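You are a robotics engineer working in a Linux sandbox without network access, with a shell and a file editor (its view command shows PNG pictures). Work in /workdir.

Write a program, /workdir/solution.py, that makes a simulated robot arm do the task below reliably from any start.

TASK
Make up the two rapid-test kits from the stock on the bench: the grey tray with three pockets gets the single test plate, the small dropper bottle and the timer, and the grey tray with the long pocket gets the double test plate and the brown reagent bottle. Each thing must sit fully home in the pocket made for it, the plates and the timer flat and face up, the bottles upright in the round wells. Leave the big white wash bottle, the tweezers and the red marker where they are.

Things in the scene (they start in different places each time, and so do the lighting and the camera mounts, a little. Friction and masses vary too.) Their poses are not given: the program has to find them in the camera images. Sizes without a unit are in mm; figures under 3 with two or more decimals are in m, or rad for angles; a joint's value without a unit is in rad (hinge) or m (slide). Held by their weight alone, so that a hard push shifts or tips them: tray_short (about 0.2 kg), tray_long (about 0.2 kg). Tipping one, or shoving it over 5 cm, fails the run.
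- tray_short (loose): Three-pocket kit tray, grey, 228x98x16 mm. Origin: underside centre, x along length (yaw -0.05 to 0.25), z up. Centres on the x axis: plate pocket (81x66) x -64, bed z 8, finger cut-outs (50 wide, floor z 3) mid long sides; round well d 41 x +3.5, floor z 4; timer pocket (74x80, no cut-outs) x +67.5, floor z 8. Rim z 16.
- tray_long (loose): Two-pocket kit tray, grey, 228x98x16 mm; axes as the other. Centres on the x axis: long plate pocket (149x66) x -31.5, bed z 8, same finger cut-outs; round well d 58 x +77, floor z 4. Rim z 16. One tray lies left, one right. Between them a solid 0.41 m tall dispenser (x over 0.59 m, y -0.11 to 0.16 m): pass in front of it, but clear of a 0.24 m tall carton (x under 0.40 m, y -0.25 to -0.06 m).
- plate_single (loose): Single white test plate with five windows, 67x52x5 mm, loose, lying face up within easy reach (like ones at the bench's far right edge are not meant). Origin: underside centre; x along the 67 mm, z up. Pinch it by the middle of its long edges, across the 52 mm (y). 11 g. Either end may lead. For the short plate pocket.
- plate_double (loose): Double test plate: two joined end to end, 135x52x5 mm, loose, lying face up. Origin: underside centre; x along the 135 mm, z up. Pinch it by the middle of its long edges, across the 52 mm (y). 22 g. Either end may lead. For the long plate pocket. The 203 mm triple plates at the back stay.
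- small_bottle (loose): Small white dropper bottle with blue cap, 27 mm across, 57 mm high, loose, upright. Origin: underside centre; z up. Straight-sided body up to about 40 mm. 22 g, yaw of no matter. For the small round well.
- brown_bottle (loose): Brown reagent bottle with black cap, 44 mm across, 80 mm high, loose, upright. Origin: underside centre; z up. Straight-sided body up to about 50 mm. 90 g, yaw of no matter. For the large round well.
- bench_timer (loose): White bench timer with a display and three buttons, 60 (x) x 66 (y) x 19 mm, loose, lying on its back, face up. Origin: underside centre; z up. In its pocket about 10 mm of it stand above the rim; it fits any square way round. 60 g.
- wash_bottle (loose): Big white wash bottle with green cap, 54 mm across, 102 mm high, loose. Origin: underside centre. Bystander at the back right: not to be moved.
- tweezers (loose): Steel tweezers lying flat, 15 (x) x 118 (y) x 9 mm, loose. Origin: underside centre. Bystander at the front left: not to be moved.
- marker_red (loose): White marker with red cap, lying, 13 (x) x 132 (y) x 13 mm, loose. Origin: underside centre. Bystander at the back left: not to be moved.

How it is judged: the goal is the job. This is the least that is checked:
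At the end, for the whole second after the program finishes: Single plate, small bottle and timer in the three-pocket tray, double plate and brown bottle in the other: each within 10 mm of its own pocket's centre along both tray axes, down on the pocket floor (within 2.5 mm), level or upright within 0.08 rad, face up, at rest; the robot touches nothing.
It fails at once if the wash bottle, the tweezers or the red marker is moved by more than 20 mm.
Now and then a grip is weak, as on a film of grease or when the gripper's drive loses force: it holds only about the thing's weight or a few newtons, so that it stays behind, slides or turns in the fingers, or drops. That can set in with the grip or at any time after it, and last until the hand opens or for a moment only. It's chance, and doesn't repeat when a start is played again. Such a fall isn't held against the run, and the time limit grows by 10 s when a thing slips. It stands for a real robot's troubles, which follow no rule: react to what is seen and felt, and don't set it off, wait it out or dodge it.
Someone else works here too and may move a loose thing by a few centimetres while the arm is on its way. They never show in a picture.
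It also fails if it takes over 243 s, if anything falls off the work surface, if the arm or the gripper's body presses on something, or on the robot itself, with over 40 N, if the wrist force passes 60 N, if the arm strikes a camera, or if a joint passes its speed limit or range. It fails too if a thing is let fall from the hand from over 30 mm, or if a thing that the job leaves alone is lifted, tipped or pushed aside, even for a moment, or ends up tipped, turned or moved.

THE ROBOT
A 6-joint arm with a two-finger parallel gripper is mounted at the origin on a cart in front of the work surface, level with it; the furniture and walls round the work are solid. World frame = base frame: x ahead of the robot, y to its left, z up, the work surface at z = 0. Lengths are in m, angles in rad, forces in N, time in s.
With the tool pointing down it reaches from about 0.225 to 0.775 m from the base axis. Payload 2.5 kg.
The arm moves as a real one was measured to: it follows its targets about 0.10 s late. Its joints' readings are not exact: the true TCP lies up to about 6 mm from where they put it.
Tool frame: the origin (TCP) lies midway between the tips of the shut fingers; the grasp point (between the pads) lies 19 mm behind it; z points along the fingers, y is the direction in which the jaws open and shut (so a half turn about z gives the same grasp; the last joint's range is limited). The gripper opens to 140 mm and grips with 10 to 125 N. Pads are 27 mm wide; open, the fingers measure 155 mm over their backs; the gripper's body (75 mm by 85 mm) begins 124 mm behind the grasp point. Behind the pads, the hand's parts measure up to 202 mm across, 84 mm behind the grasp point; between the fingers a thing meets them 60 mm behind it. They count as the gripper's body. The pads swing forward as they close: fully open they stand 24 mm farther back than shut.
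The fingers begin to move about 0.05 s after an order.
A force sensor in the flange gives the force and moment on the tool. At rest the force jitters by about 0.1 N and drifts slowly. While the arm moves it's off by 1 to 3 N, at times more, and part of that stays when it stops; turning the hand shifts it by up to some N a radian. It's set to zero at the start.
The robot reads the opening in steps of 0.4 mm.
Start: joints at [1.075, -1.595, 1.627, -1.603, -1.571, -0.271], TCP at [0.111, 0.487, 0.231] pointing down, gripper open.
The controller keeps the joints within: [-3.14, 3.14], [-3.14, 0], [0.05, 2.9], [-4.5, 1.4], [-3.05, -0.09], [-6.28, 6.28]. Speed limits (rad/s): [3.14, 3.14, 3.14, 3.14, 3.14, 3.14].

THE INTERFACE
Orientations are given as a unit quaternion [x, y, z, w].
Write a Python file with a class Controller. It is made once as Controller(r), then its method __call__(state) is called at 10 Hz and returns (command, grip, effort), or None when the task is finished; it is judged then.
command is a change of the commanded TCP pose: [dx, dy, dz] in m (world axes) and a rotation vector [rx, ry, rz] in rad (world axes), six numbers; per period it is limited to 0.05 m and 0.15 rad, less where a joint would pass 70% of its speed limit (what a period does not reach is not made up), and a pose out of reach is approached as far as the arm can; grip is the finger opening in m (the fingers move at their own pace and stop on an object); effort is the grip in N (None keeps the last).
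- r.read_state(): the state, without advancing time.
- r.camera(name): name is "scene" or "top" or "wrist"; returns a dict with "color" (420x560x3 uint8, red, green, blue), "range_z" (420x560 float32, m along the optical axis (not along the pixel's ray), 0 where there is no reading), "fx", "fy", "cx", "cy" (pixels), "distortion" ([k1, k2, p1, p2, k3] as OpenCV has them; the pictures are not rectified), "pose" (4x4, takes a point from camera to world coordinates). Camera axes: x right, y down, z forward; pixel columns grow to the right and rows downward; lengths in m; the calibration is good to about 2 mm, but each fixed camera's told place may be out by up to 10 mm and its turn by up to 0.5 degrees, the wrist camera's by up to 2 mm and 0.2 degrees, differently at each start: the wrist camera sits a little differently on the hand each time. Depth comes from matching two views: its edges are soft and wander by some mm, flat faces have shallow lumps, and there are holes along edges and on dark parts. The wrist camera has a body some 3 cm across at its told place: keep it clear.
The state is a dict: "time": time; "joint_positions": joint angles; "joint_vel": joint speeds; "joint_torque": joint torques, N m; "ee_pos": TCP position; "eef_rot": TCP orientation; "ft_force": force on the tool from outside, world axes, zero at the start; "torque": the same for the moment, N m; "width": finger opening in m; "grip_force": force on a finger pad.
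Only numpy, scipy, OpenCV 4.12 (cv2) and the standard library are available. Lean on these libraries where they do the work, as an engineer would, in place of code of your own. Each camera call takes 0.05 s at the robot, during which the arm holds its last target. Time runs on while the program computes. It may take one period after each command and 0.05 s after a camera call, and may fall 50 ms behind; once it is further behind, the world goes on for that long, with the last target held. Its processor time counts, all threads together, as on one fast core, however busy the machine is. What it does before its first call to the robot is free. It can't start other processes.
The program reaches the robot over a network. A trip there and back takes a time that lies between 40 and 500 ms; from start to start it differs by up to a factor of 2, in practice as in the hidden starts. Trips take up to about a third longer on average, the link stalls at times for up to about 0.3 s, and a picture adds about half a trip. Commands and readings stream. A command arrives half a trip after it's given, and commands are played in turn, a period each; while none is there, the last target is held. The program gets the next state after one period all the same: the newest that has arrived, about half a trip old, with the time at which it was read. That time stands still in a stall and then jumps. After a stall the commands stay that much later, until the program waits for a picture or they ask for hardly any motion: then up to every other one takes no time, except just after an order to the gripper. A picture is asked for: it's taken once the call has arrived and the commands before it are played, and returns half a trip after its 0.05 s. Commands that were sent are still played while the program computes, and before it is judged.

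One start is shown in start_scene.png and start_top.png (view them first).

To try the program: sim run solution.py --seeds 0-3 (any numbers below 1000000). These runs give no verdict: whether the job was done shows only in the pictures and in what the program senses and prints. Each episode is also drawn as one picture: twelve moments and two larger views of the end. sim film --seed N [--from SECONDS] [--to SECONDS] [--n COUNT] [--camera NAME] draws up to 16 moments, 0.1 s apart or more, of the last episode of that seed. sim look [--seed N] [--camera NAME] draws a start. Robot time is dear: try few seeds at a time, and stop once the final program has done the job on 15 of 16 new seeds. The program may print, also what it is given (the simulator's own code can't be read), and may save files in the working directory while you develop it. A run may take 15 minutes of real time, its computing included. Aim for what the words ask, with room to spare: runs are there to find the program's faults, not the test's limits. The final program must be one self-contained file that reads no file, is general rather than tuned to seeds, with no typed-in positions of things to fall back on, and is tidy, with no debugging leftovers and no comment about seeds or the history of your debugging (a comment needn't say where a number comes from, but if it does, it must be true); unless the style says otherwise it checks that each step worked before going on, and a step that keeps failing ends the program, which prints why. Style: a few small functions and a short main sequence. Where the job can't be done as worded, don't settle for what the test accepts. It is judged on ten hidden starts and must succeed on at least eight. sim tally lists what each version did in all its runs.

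View /workdir/start_scene.png

View /workdir/start_top.png

```bash
cd /workdir; ls -la; sim --help; sim run --help; sim look --help; sim film --help; nproc; python3 -V
```

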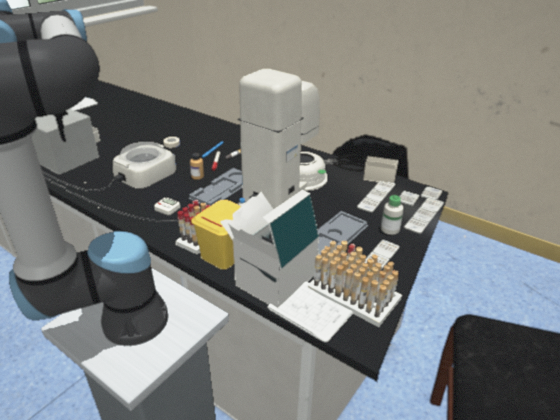

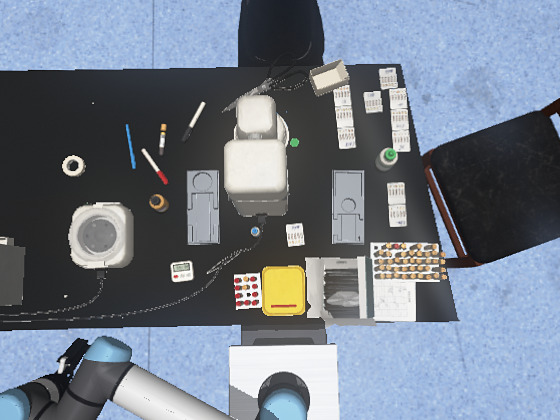

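```text
total 688
drwxr-xr-x  3 agent agent   4096 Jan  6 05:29 .
drwxr-xr-x 23 root  root    4096 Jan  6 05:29 ..
drwxr-xr-x  2 agent agent   4096 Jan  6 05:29 pics
-rw-r--r--  1 agent agent 367097 Jan  1  1970 start_scene.png
-rw-r--r--  1 agent agent 320865 Jan  1  1970 start_top.png
usage: sim [-h] {run,look,film,tally} ...

positional arguments:
  {run,look,film,tally}

options:
  -h, --help            show this help message and exit
usage: sim run [-h] [--seeds SEEDS] [--film] program

positional arguments:
  program

options:
  -h, --help     show this help message and exit
  --seeds SEEDS
  --film
usage: sim look [-h] [--seed SEED] [--camera CAMERA]

options:
  -h, --help       show this help message and exit
  --seed SEED
  --camera CAMERA
usage: sim film [-h] [--seed SEED] [--from START] [--to STOP] [--n N]
                [--camera CAMERA]

options:
  -h, --help       show this help message and exit
  --seed SEED
  --from START
  --to STOP
  --n N
  --camera CAMERA
4
Python 3.13.15
```

```bash
cd /workdir; for s in 1 2 3 4 5 6; do sim look --seed $s --camera top; done; sim look --seed 1 --camera wrist; sim look --seed 1; ls pics; sim tally; python3 -c "import matplotlib; print(matplotlib.__version__)"; pip list 2>/dev/null
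```

```text
picture: /workdir/pics/look_1.png
picture: /workdir/pics/look_2.png
picture: /workdir/pics/look_3.png
picture: /workdir/pics/look_4.png
picture: /workdir/pics/look_5.png
picture: /workdir/pics/look_6.png
picture: /workdir/pics/look_7.png
picture: /workdir/pics/look_8.png
look_1.png
look_2.png
look_3.png
look_4.png
look_5.png
look_6.png
look_7.png
look_8.png
no runs yet
Traceback (most recent call last):
  File "<string>", line 1, in <module>
    import matplotlib; print(matplotlib.__version__)
    ^^^^^^^^^^^^^^^^^
ModuleNotFoundError: No module named 'matplotlib'
```

```bash
cd /workdir; python3 -c "
import cv2,numpy as np
ims=[cv2.imread(f'pics/look_{i}.png') for i in range(1,9)]
print([i.shape for i in ims])
c=[cv2.resize(i[40:350,50:480],None,fx=1.6,fy=1.6,interpolation=cv2.INTER_CUBIC) for i in ims[:6]]
cv2.imwrite('m.png',np.vstack([np.hstack(c[0:2]),np.hstack(c[2:4]),np.hstack(c[4:6])]))
"
```

View /workdir/m.png

View /workdir/pics/look_7.png

```text
[(420, 560, 3), (420, 560, 3), (420, 560, 3), (420, 560, 3), (420, 560, 3), (420, 560, 3), (420, 560, 3), (420, 560, 3)]
```

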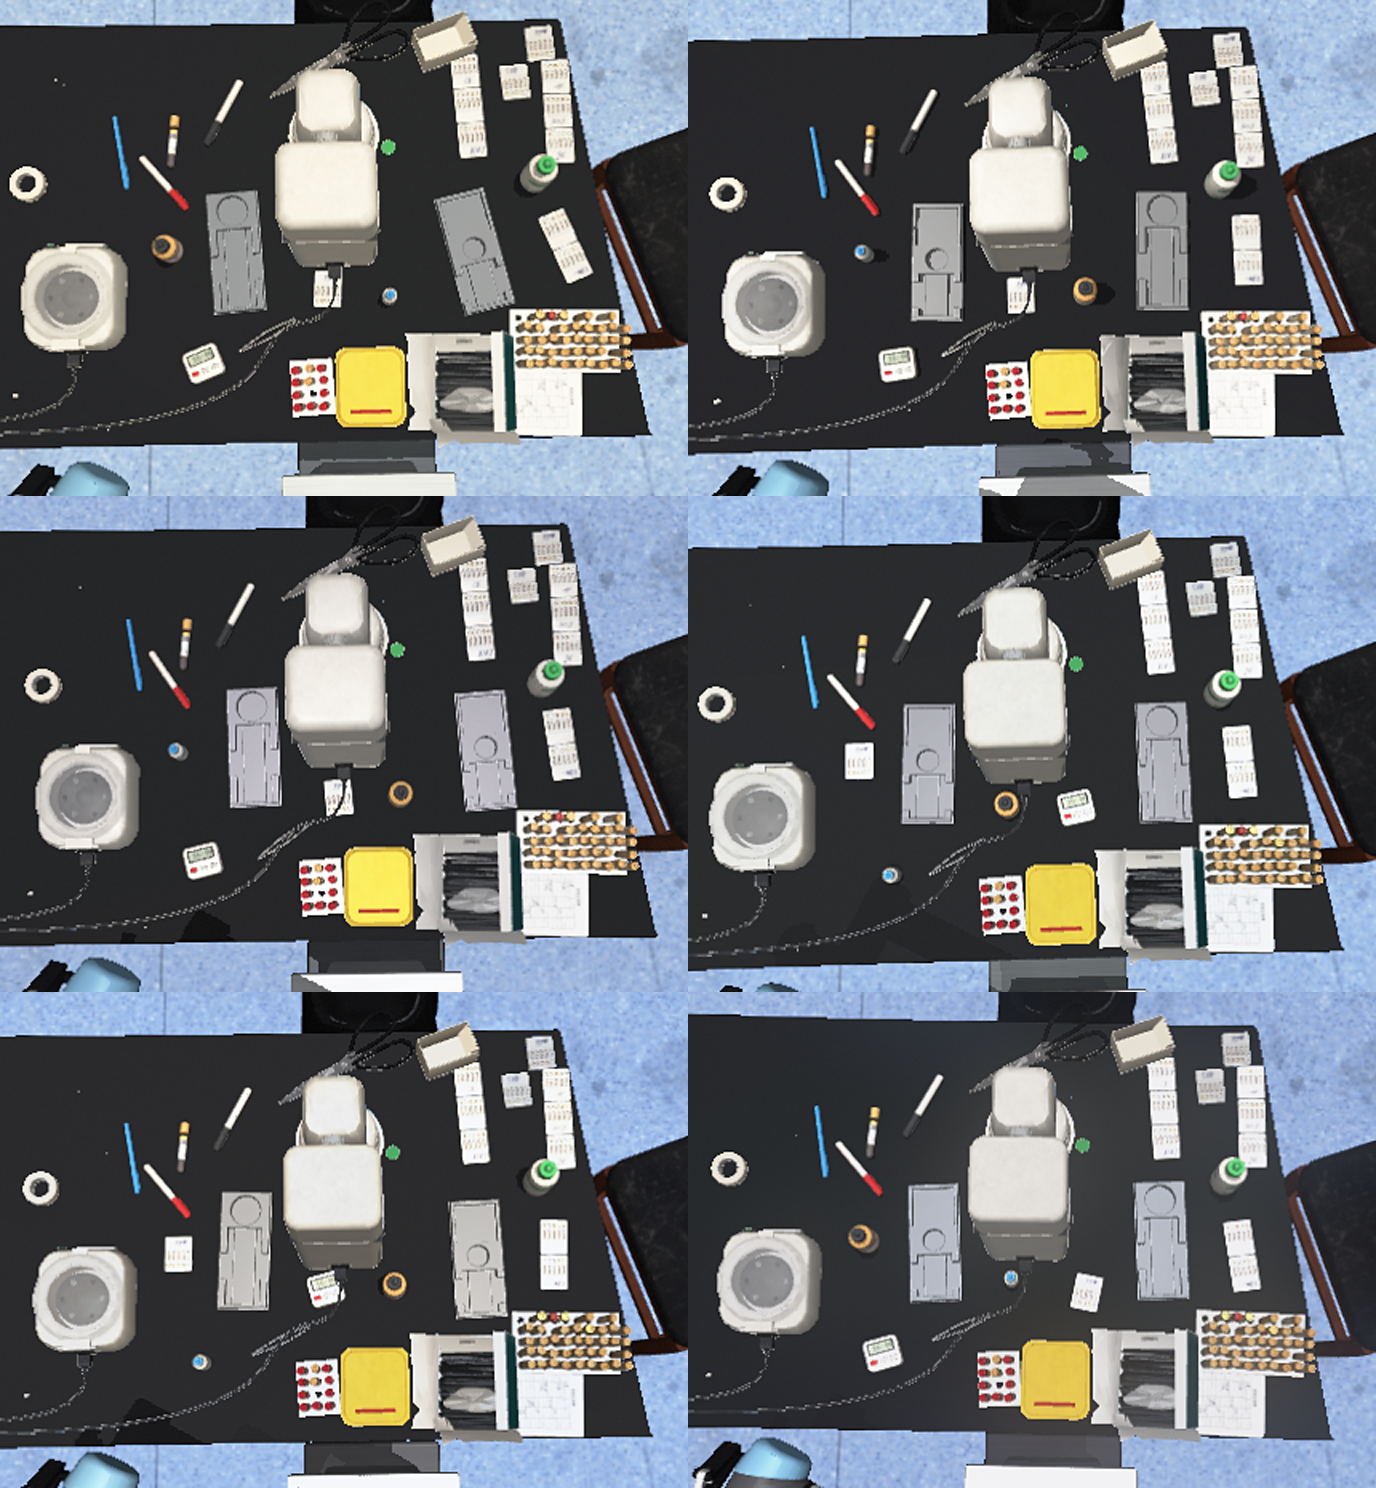

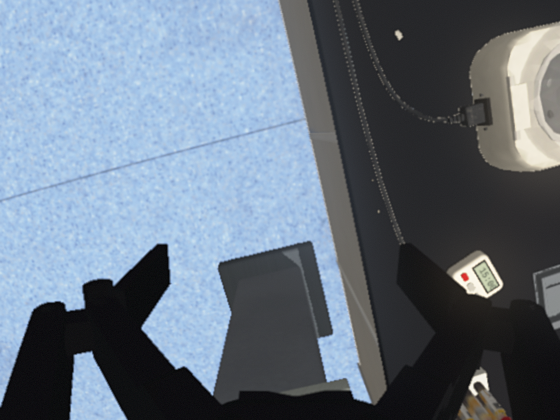

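```bash
cd /workdir; mkdir -p d; cat > probe0.py <<'E'
import numpy as np, pickle, time
class Controller:
    def __init__(s,r): s.r=r; s.n=0
    def __call__(s,st):
        print(st)
        D={'st':st}
        for c in ('top','scene','wrist'):
            D[c]=s.r.camera(c); print(c,s.r.read_state()['time'],{k:v for k,v in D[c].items() if k not in('color','range_z')})
        pickle.dump(D,open('d/p0_%d.pkl'%int(time.time()*10),'wb'))
        return None
E
sim run probe0.py --seeds 1; ls d; sim tally
```

```text
seed 1: ran (2.53 s)
  peaks (forces smoothed over 0.04 s; joint_speed as a share of its limit): {'wrist_N': 0.02, 'joint_speed': 0.0}
  printed:
    {'time': 0.0, 'joint_positions': array([ 1.074696, -1.5945  ,  1.6272  , -1.603512, -1.5708  , -0.271296]), 'joint_vel': array([-0.00043096,  0.00050845, -0.00194643, -0.00072902,  0.00313246,
            0.00244118]), 'joint_torque': array([ 3.29260411e-02, -2.24867305e+01, -2.37090825e+01, -2.68442740e+00,
            2.21545804e-02,  3.01795972e-02]), 'ee_pos': array([0.11145524, 0.48743221, 0.23120006]), 'eef_rot': array([ 7.81957677e-01,  6.23331526e-01,  7.93087204e-06, -1.37357826e-06]), 'ft_force': array([0., 0., 0.]), 'torque': array([0.01072043, 0.00714654, 0.00403958]), 'grip_force': 0.0, 'width': 0.13986}
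    top 0.3 {'fx': 528.9190271059666, 'fy': 528.9190271059666, 'cx': 279.5365885231349, 'cy': 213.11866486231688, 'distortion': array([0.04727211, 0.        , 0.        , 0.        , 0.        ]), 'pose': array([[-1.90556781e-02, -9.93346437e-01,  1.13577008e-01,
             3.24019409e-01],
           [-9.99818410e-01,  1.89133687e-02, -2.33049280e-03,
             1.20733761e-02],
           [ 1.66862887e-04, -1.13600793e-01, -9.93526463e-01,
             1.58103200e+00],
           [ 0.00000000e+00,  0.00000000e+00,  0.00000000e+00,
             1.00000000e+00]])}
    scene 0.6667 {'fx': 462.95096718060387, 'fy': 462.95096718060387, 'cx': 271.3586222768543, 'cy': 211.57455389173762, 'distortion': array([-0.01015,  0.     ,  0.     ,  0.     ,  0.     ]), 'pose': array([[ 0.59613029, -0.44827525,  0.66609157, -0.39217454],
           [-0.80287425, -0.32802726,  0.49778615, -0.68651141],
           [-0.00464902, -0.83153317, -0.55545564,  0.81648513],
           [ 0.        ,  0.        ,  0.        ,  1.        ]])}
    wrist 1.05 {'fx': 349.08976262380395, 'fy': 349.08976262380395, 'cx': 274.2838820330755, 'cy': 214.10408897295304, 'distortion': array([-0.06121871,  0.        ,  0.        ,  0.        ,  0.        ]), 'pose': array([[ 9.74804738e-01, -2.16859207e-01, -5.22284120e-02,
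             1.22037273e-01],
           [-2.23059907e-01, -9.47681385e-01, -2.28351198e-01,
             5.66042999e-01],
           [ 2.41658738e-05,  2.34247894e-01, -9.72176899e-01,
             4.55927355e-01],
           [ 0.00000000e+00,  0.00000000e+00,  0.00000000e+00,
             1.00000000e+00]])}
1 run
p0_17992134403.pkl
version 1, probe0.py: 1 runs, on seeds 1; peak wrist force 0 N, highest fall 0 mm, largest shift of a thing to be left alone 0 mm
The program as it stands hasn't run.
```

```bash
cd /workdir; cat > viz.py <<'E'
import numpy as np,cv2,pickle
from scipy.spatial.transform import Rotation as Rot
def cloud(c):
    v,u=np.mgrid[:420,:560]
    K=np.array([[c['fx'],0,c['cx']],[0,c['fy'],c['cy']],[0,0,1]])
    n=cv2.undistortPoints(np.stack([u,v],-1).reshape(-1,1,2).astype(np.float32),K,c['distortion']).reshape(420,560,2)
    z=c['range_z'][...,None]
    P=np.concatenate([n*z,z],-1)@c['pose'][:3,:3].T+c['pose'][:3,3]
    P[c['range_z']==0]=np.nan
    return P
def cm(z,a,b):
    im=cv2.applyColorMap(np.clip((np.nan_to_num(z)-a)/(b-a)*255,0,255).astype(np.uint8),cv2.COLORMAP_TURBO); im[np.isnan(z)]=0; return im
def ortho(c,z,x0=.15,x1=.95,y0=-.65,y1=.65,res=.001,img=None):
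    X,Y=np.meshgrid(np.arange(x1,x0,-res),np.arange(y1,y0,-res),indexing='ij')
    P=np.stack([X,Y,X*0+z],-1).reshape(-1,3)
    K=np.array([[c['fx'],0,c['cx']],[0,c['fy'],c['cy']],[0,0,1]])
    Q=(P-c['pose'][:3,3])@c['pose'][:3,:3]
    n=Q[:,:2]/Q[:,2:];r2=(n**2).sum(1,keepdims=True);n=n*(1+c['distortion'][0]*r2)
    uv=(n*[c['fx'],c['fy']]+[c['cx'],c['cy']]).reshape(*X.shape,2).astype(np.float32)
    return cv2.remap(c['color'][...,::-1].copy() if img is None else img,uv,None,cv2.INTER_CUBIC)
E
python3 -c "
from viz import *
import glob
D=pickle.load(open(glob.glob('d/p0*')[0],'rb'))
st=D['st'];R=Rot.from_quat(st['eef_rot']).as_matrix();T=np.eye(4);T[:3,:3]=R;T[:3,3]=st['ee_pos']
print(R);print(np.linalg.inv(T)@D['wrist']['pose'])
c=D['top'];P=cloud(c)
o=ortho(c,0.005)
for x in np.arange(.2,.95,.1): cv2.putText(o,'%.1f'%x,(0,int((.95-x)*1000)),0,.5,(0,255,255)); o[int((.95-x)*1000),::6]=(0,255,255)
for y in np.arange(-.6,.65,.1): cv2.putText(o,'%.1f'%y,(int((.65-y)*1000),12),0,.5,(0,255,255)); o[::6,int((.65-y)*1000)]=(0,255,255)
cv2.imwrite('m.png',o)
a=cv2.resize(cm(P[...,2],-.02,.06)[40:350,50:480],None,fx=2,fy=2,interpolation=0);b=cv2.resize(cm(P[...,2],0,.45)[40:350,50:480],None,fx=2,fy=2,interpolation=0)
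cv2.imwrite('m2.png',np.vstack([a,b]))
"
```

View /workdir/m.png

View /workdir/m2.png

```text
[[ 2.22915617e-01  9.74837744e-01  1.06908233e-05]
 [ 9.74837744e-01 -2.22915617e-01  1.20352853e-05]
 [ 1.41156018e-05  7.73896500e-06 -1.00000000e+00]]
[[-1.48017067e-04 -9.72173581e-01 -2.34261618e-01  7.89948366e-02]
 [ 9.99999989e-01 -1.47746968e-04 -1.87028797e-05 -7.20606827e-03]
 [-1.64289982e-05 -2.34261618e-01  9.72173593e-01 -2.24726234e-01]
 [ 0.00000000e+00  0.00000000e+00  0.00000000e+00  1.00000000e+00]]
```

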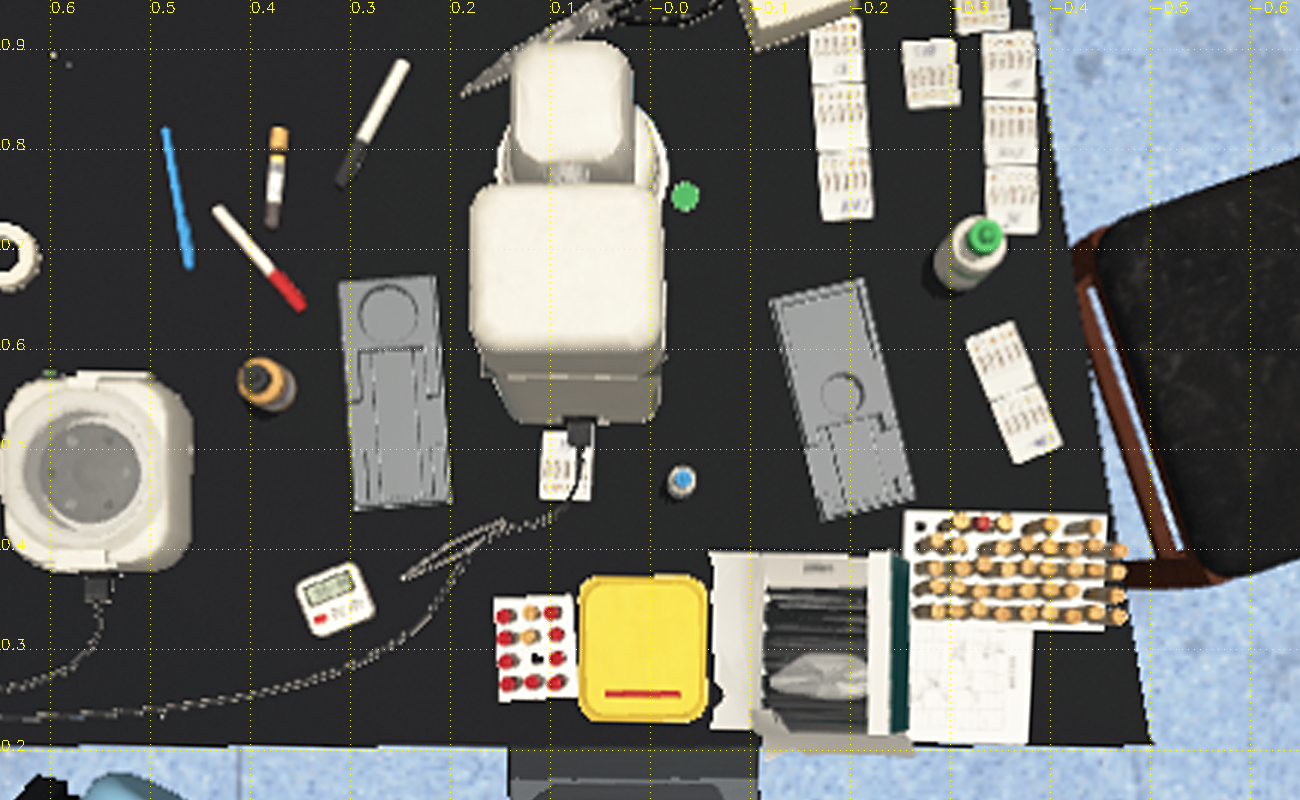

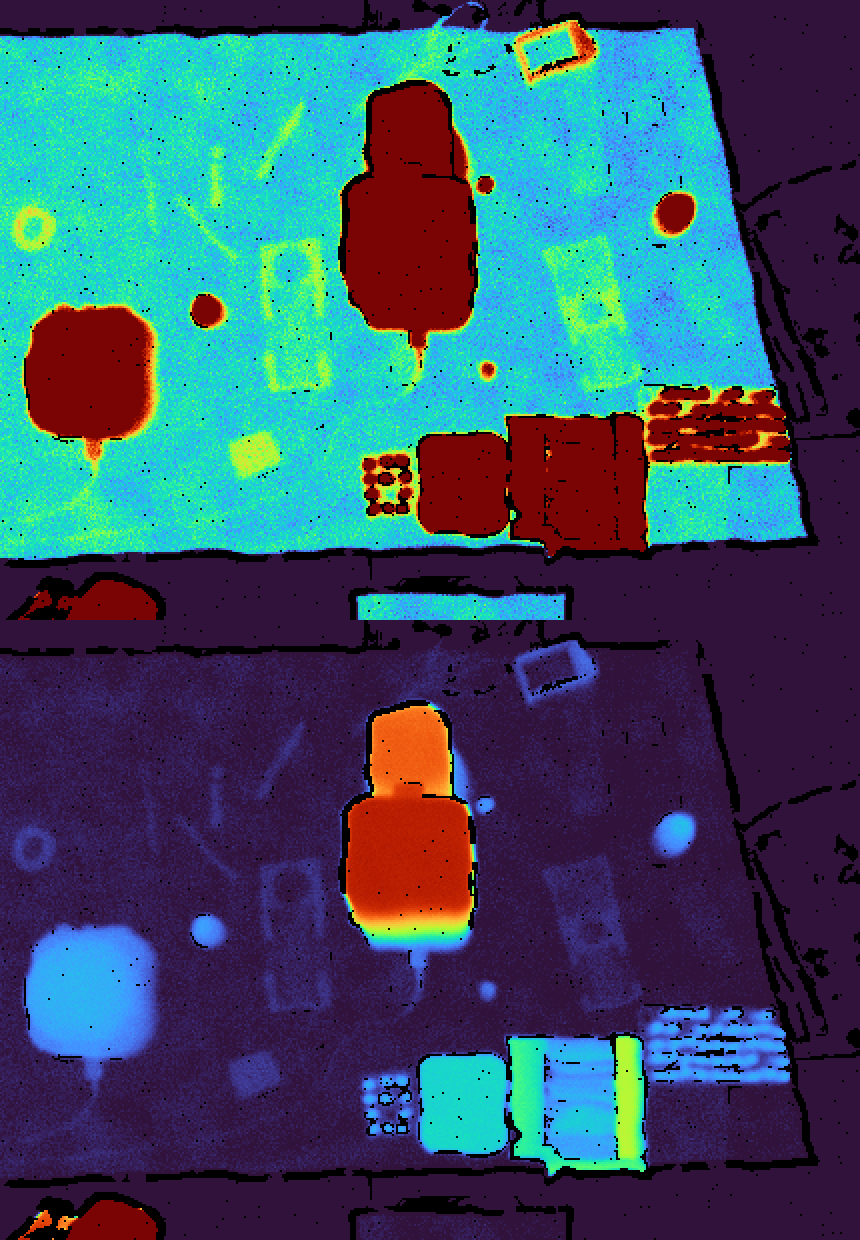

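```bash
cd /workdir; python3 -c "
from viz import *
import glob
D=pickle.load(open(glob.glob('d/p0*')[0],'rb'))
out=[]
H=np.full((200,325),np.nan)
for n in ('top','scene'):
  P=cloud(D[n]).reshape(-1,3);P=P[np.isfinite(P[:,0])]
  i=((.95-P[:,0])/.004).astype(int);j=((.65-P[:,1])/.004).astype(int);m=(i>=0)&(i<200)&(j>=0)&(j<325)
  np.fmax.at(H,(i[m],j[m]),P[m,2])
o=cv2.resize(cm(H,0,.45),None,fx=4,fy=4,interpolation=0)
for x in np.arange(.2,.95,.1): cv2.putText(o,'%.1f'%x,(0,int((.95-x)*1000)),0,.5,(0,255,255)); o[int((.95-x)*1000),::6]=(0,255,255)
for y in np.arange(-.6,.65,.1): cv2.putText(o,'%.1f'%y,(int((.65-y)*1000),12),0,.5,(0,255,255)); o[::6,int((.65-y)*1000)]=(0,255,255)
cv2.imwrite('m.png',o)
np.set_printoptions(linewidth=250)
H2=np.nanmax(np.nan_to_num(H).reshape(40,5,65,5),(1,3))
print('     ',np.round((.65-.01-np.arange(65)*.02)*100).astype(int)[4:58].__str__())
for i in range(10,38): print('%.2f'%(.94-i*.02),' '.join('%3d'%(v*100) for v in H2[i,4:58]))
cv2.imwrite('m2.png',cv2.resize(D['scene']['color'][50:350,120:460,::-1],None,fx=3.5,fy=3.5,interpolation=cv2.INTER_CUBIC))
"
```

View /workdir/m.png

View /workdir/m2.png

```text
      [ 56  54  52  50  48  46  44  42  40  38  36  34  32  30  28  26  24  22  20  18  16  14  12  10   8   6   4   2   0  -2  -4  -6  -8 -10 -12 -14 -16 -18 -20 -22 -24 -26 -28 -30 -32 -34 -36 -38 -40 -42 -44 -46 -48 -50]
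0.74   1   0   1   1   1   2   1   1   1   2   2   1   1   0  25   0   1   1   1   3   0  37  31  36  36  36  36  35  34   8   9   1   0   0   0   0   1   1   1   1   0   0   0   1   1   6   1   1   0   0   0   0   0   0
0.72   1   1   1   1   1   1   1   1   1   2   2   1   1   1  12   0   1   1   1   4   0   0  38  38  36  36  36  36  34  11   9   1   1   1   0   0   0   1   0   0   0   0   1   7  10  10   3   1   0   0   0   0   0   0
0.70   1   1   1   1   1   1   1   1   2   1   1   1   1   0   1   1   1   1   1   2   0   0  33  39  39  36  36  36  35  13   2   1   1   1   0   0   1   0   0   0   0   0   7  11  11  11   6   1   0   0   0   0   0   0
0.68   1   1   1   1   1   2   2   1   1   1   1   1   0   1   1   1   1   1   1   4   0   0   0  40  40  40  40  33  37  28   0   2   0   0   0   0   0   0   1   1   1   1   7  11  11  11   5   0   0   0   0   0   0   0
0.66   1   1   1   1   2   1   1   2   1   1   1   1   0   2   2   1   2   2   1   4   0  36  40  40  40  40  40  40  40  39   1   0   1   1   1   1   1   2   1   1   1   1   1   8   8   0   1   0   0   0   0   0   0   0
0.64   1   1   1   1   1   1   1   1   3   1   1   1   1   2   2   1   2   2   2   2   0  40  41  41  41  41  41  41  41  40   1   1   0   1   2   2   1   1   1   1   1   0   0   0   0   1   0   0   0   0   0   0   0   0
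0.62   2   2   1   1   1   1   2   1   1   4   1   1   1   2   2   1   1   2   2  18   0  40  42  41  41  41  41  41  41  41   1   1   1   2   2   1   1   1   1   1   1   1   1   0   1   1   1   0   0   0   0   0   0   0
0.60   5   3   4   4   1   1   1   0   6   7   6   1   1   2   1   1   2   2   1  19  33  40  42  41  41  42  42  41  41  40   6   8   1   1   2   1   1   1   1   2   1   0   1   0   1   1   1   0   1   0   0   0   0   0
0.58   3   7   3   5   5   1   1   1   5   8   8   6   1   2   1   1   1   2   1   3  23  41  42  42  42  42  42  42  41  40   5   0   1   1   0   1   1   2   2   2   1   1   0   0   0   1   1   1   0   0   0   0   0   0
0.56   8   8   8   8   7   6   1   1   6   9   9   7   1   2   2   1   1   2   1   3  21  41  42  42  41  41  42  42  41  40   6   0  11   0   1   2   2   1   2   2   1   1   1   1   0   1   1   1   1   0   0   0   0   0
0.54  10   9  10  10   9   7   2   0   6   8   8   1   1   1   1   1   1   1   1   1   1  40  41  42  42  41  41  41  41  39   1   8   1   1   0   1   2   2   2   2   2   2   2   0   1   1   1   1   2   0   0   0   0   0
0.52  11  10  10  10  10   9   4   1   1   1   0   1   1   1   1   1   2   1   1   1   1   3  40  41  41  40  40  40  40   7   5   0  10   0   1   0   2   4   3   1   2   3   0   0   0   2   3   1   2   3   0   0   0   0
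0.50  11  11  11  11  10  10   4   1   1   1   0   1   1   2   2   1   1   1   2   1   0   0   1   1   7   7   8   9   1   7   7   1   0   0   0   0   1   1   2   3   2   3   2   0   0   2   5   0   4   0   2   0   0   0
0.48  11  11  11  11  10  10   6   1   1   1   1   1   1   2   2   1   1   2   2   1   1   1   1   1   3   4   9   1   1   5   9   0   0   0   0   0   1   1   3   3   1   1   7   0   5   0   5   0   5   0   3   0   0   0
0.46  11  11  11  11  10   9   7   1   1   1   1   1   1   1   2   1   2   2   2   2   1   1   1   1   2   2   0   0   1   6  10  10   1   1  14   0   0   1   1   5   1   8   1   8   8   9   0   8   4   9   2   5   0   0
0.44  11  11  11  11  10   9   6   1   1   1   1   1   1   1   2   2   2   2   3   2   0   0   0   1   2   0   0   0   0   0   0  12   1   0   1   0   0  21   1   6   6   2   8  10  10  10   9  10  10   9  10   7   0   0
0.42  10  10  10  10   9   8   5   1   1   1   1   1   1   1   0   1   2   1   1   1   1   1   1   1   0   0   1   1   0   0  15  16  15  13   1  17   0  22  22  18  12   8  10  10  10  10  10  10  10  10  10   9   0   0
0.40  10  10  10  10   8   6   1   1   1   1   0   1   1   1   1   1   1   0   0   5   1   1   1   0   0   0   1   1   1   0   0  17  17  16   8   6  19  22  23  23  17  10  10  10  10  10  10  10  10  10  10  10   0   0
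0.38   8   9   8   8   7   1   1   1   0   1   1   2   2   2   2   1   2   1   1   1   8   1   8   1   1  12  12  12  12   2   3  18  17  16  15  11  20  24  24  23  19  13  10  10  10  10  10  10  10  10  10  10   0   0
0.36  56   5   5   1   1   1   1   1   1   1   1   2   2   3   2   1   1   1   1   1   8   9   9   9   1  14  14  14  14  14  14  18  18  16  16  12  12  22  24  23  19  13  10  10  10  10  10  10  10  10  10  10   0   0
0.34   2   4   1   1  57   1   1   1   1   1   1   2   3   3   2   1   0   2   1   1   7  10  10  10  11  13  14  14  14  14  15  18  18  16  16  17  11  23  24  23  20  13  10  10  10  10  10  10  10  10  11  10   0   0
0.32   1  57   0   0  57   1   1   1   1   1   1   2   2   2   1   0   0   1   1   1   5  10  11  10  11  14  14  14  14  14  15  18  17  16  13  11  12  23  24  23  20  13   6   5   3   6   5   8   9   7   9   6   0   0
0.30   2   1   0   1   0   1  58   1  49   1   1   1   0   1   1   1   1   0   1   1   8  10  10  10  10  14  14  14  14  14  15  18  17  16  14  12  12  23  24  23  20  12   1   1   1   1   1   1   0   0   0   0   0   0
0.28   1   1   1   1   0   1   1   1  59   1   1   0   1   1   1   1   0   1   0   1   2  10  10  10  10  14  14  14  14  14  15  18  17  16  15  15  13  24  24  23  19  13   1   1   1   1   1   1   1   0   0   0   0   0
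0.26   1   1   1   1   1   1   1   1  59  59  59   1   1   1   1   0   0   1   1   1   1  10   8  10  10  14  14  14  14  14  15  17  17  16  17  13  12  24  24  23  19  13   1   1   1   1   1   1   1   1   0   0   0   0
0.24   1   1   1   1   1   1   0  59  60   1  60  59  60   1   1   0   1   1   1   1   1   1   1   1   3  13  14  14  14  14  13  17  17  18  18  19  19  24  24  23  19  13   1   1   1   1   1   1   0   1   0   0   1   0
0.22  26  28   1  29   1   1   1   1   1  60  61  61  62  61  60   1   1   1   1   1   1   1   1   1   0   2   1   2   4   1   1   4  12  19  18  19  19  19  20  19  19   4   1   1   1   1   1   0   0   0   1   1   0   0
0.20   0   0  58  32  37  33   0  44  51  59  61  62  62  61  60   1   2   1   1   1   0   0   0   0   0   0   0   0   0   0   0   0   0  11   9   0   0   0   0   0   0   2   0   0   0   0   0   0   0   0   0   0   0   0
```

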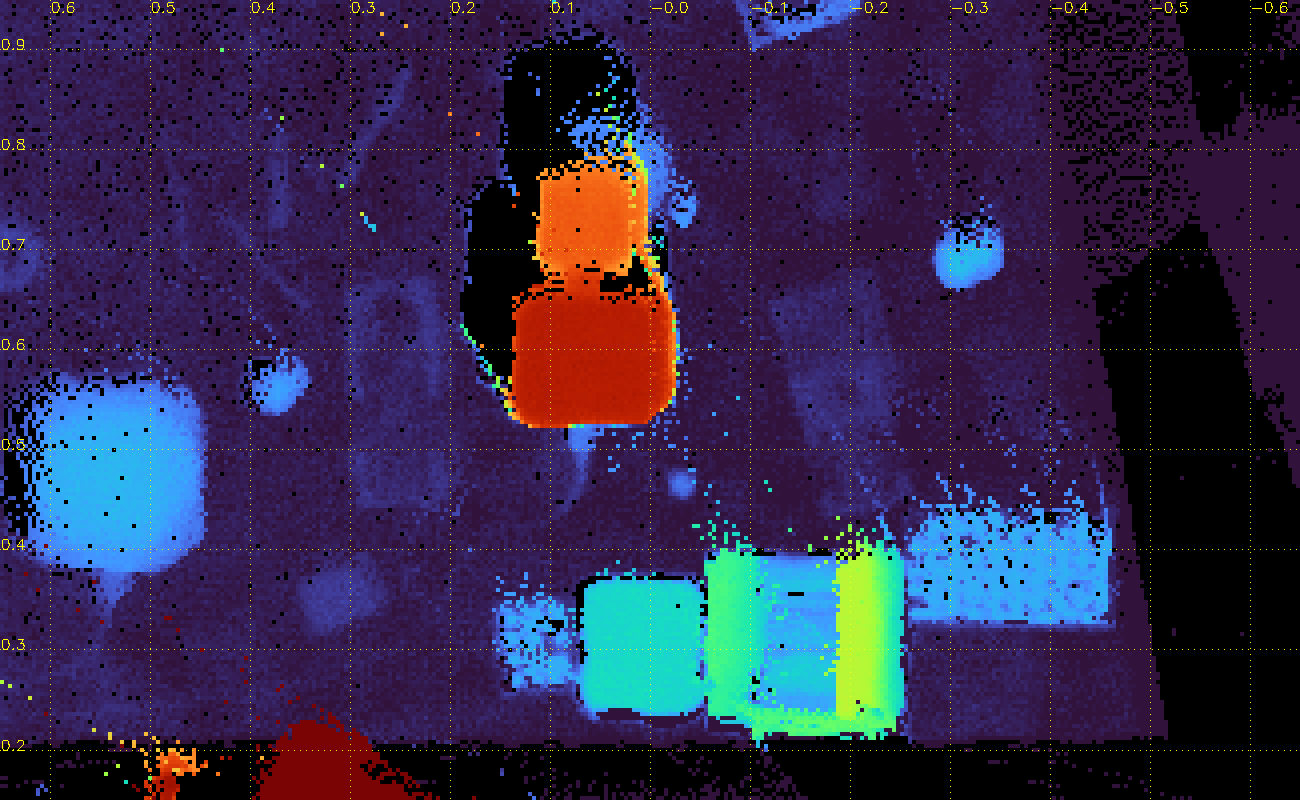

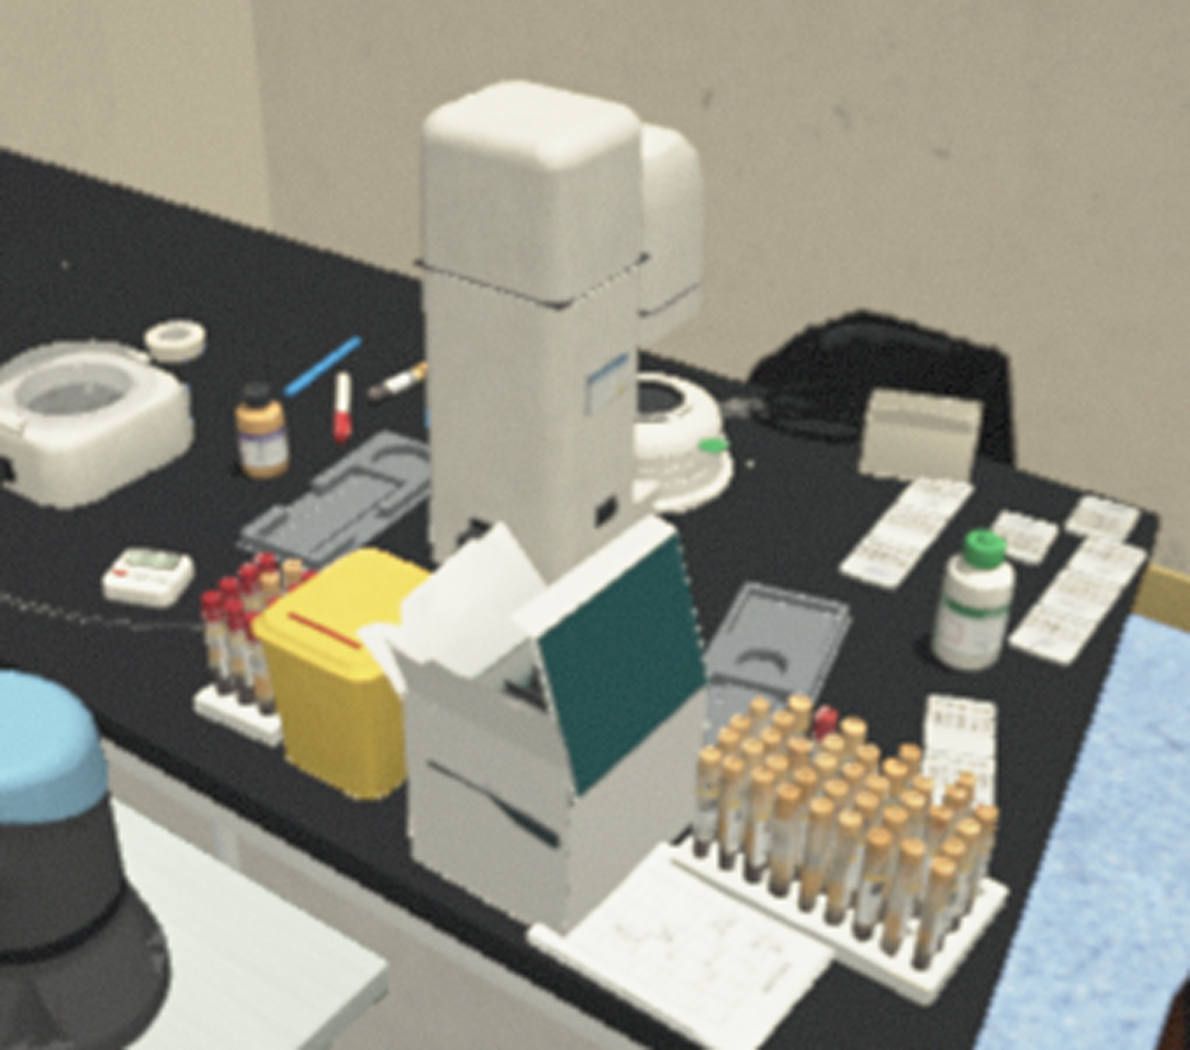

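```bash
cd /workdir; cat > probe1.py <<'E'
import numpy as np, pickle, time
from scipy.spatial.transform import Rotation as Rot
def rot(p): return Rot.from_euler('xyz',[np.pi,p[4],p[3]])
class Controller:
    def __init__(s,r): s.r=r; s.g=s.main(); s.w=.14; s.D=[]; s.log=[]
    def __call__(s,st):
        s.st=st
        return next(s.g,None)
    def step(s,p):
        d=np.r_[p[:3]-s.p[:3],(rot(p)*rot(s.p).inv()).as_rotvec()]; s.p=np.array(p,float)
        s.log.append((s.p,s.w,s.st))
        yield d,s.w,30
    def wait(s,n):
        for _ in range(n): yield from s.step(s.p)
    def move(s,p,v=.2):
        p=np.array(p,float);a=s.p
        n=int(np.ceil(15*max(np.linalg.norm(p[:3]-a[:3])/v,np.abs(p[3:]-a[3:]).max()/1.)))+2
        for i in range(1,n+1):
            t=i/n; yield from s.step(a+(p-a)*t*t*(3-2*t))
    def pic(s,name,cams=('wrist',)):
        yield from s.wait(4)
        for c in cams: s.D.append((name,c,s.r.camera(c),s.p,s.w))
    def touch(s):
        yield from s.wait(10)
        f0=s.st['ft_force'][2]
        while s.st['ft_force'][2]-f0<3 and s.p[2]>-.02:
            yield from s.step(s.p-[0,0,.0003,0,0])
        yield from s.wait(8)
        print('touch',s.w,s.st['width'],s.p[2],s.st['ee_pos'],s.st['ft_force']-[0,0,f0])
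    def main(s):
        st=s.st; R=Rot.from_quat(st['eef_rot']).as_matrix(); pi=np.pi
        s.p=np.r_[st['ee_pos'],np.arctan2(R[1,0],R[0,0]),0]
        yield from s.pic('start',('top','scene'))
        yield from s.move([.42,.3,.25,pi,0]); yield from s.pic('Lhigh')
        yield from s.move([.54,.27,.14,pi,0]); yield from s.pic('Ltray')
        yield from s.move([.55,.37,.13,pi,0]); yield from s.pic('L1')
        yield from s.move([.35,.31,.10,pi,0]); yield from s.pic('L2')
        s.w=0.0
        yield from s.move([.44,.34,.05,pi,0]); yield from s.pic('bench')
        for w,z in ((0,.010),(.052,.007),(.075,.004),(.095,.001)):
            s.w=w
            yield from s.move([.44,.34,z,pi,0],.1)
            yield from s.touch()
            yield from s.move([.44,.34,.02,pi,0],.1)
            yield from s.pic('w%g'%w)
        s.w=.075
        yield from s.move([.44,.34,.2,pi,0])
        yield from s.move([.43,.08,.2,pi,0]); yield from s.pic('C1high')
        yield from s.move([.45,.08,.12,pi,.1]); yield from s.pic('C1')
        yield from s.move([.46,-.02,.12,pi,.1]); yield from s.pic('C2')
        yield from s.move([.43,-.02,.28,pi,0]); yield from s.pic('Chigh')
        yield from s.move([.45,-.25,.28,pi,0]); yield from s.pic('Rhigh',('wrist','top'))
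        yield from s.move([.54,-.22,.14,pi,0]); yield from s.pic('Rtray')
        yield from s.move([.55,-.24,.14,0,0]); yield from s.pic('Rtray0')
        yield from s.move([.55,-.35,.12,0,0]); yield from s.pic('R',('wrist','top'))
        pickle.dump((s.D,s.log),open('d/p1.pkl','wb'))
E
sim run probe1.py --seeds 1; python3 -c "
from viz import *
D,log=pickle.load(open('d/p1.pkl','rb'))
W=[d for d in D if d[1]=='wrist'];print([d[0] for d in W])
def tile(L,n):
  L=L+[L[0]*0]*(-len(L)%n);return np.vstack([np.hstack(L[i:i+n]) for i in range(0,len(L),n)])
sel=[d for d in W if d[0][0]!='w']
cv2.imwrite('m.png',tile([d[2]['color'][...,::-1] for d in sel[:12]],3))
cv2.imwrite('m2.png',tile([cm(cloud(d[2])[...,2],-.01,.04) for d in sel[:12]],3))
"
```

View /workdir/m.png

View /workdir/m2.png

```text
seed 1: ran (75.52 s)
  peaks (forces smoothed over 0.04 s; joint_speed as a share of its limit): {'wrist_N': 32.75, 'joint_speed': 0.4}
  printed:
    touch 0 0.0 -0.004999999999999995 [ 0.44011572  0.34009114 -0.00387779] [-10.09468636   3.31026125  24.85637177]
    touch 0.052 0.052164 -0.007099999999999998 [ 0.44011235  0.34008835 -0.0059037 ] [-10.72830915   3.72415204  26.55138069]
    touch 0.075 0.07522200000000001 -0.010399999999999998 [ 0.44011002  0.3400976  -0.009084  ] [-12.18275436   3.18964099  29.14366483]
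    touch 0.095 0.094878 -0.014299999999999997 [ 0.4401164   0.34007467 -0.0130598 ] [-11.66973456   3.37507285  27.83478861]
seed 1 drawn, picture: /workdir/pics/film_2_1.png
1 run
['Lhigh', 'Ltray', 'L1', 'L2', 'bench', 'w0', 'w0.052', 'w0.075', 'w0.095', 'C1high', 'C1', 'C2', 'Chigh', 'Rhigh', 'Rtray', 'Rtray0', 'R']
```

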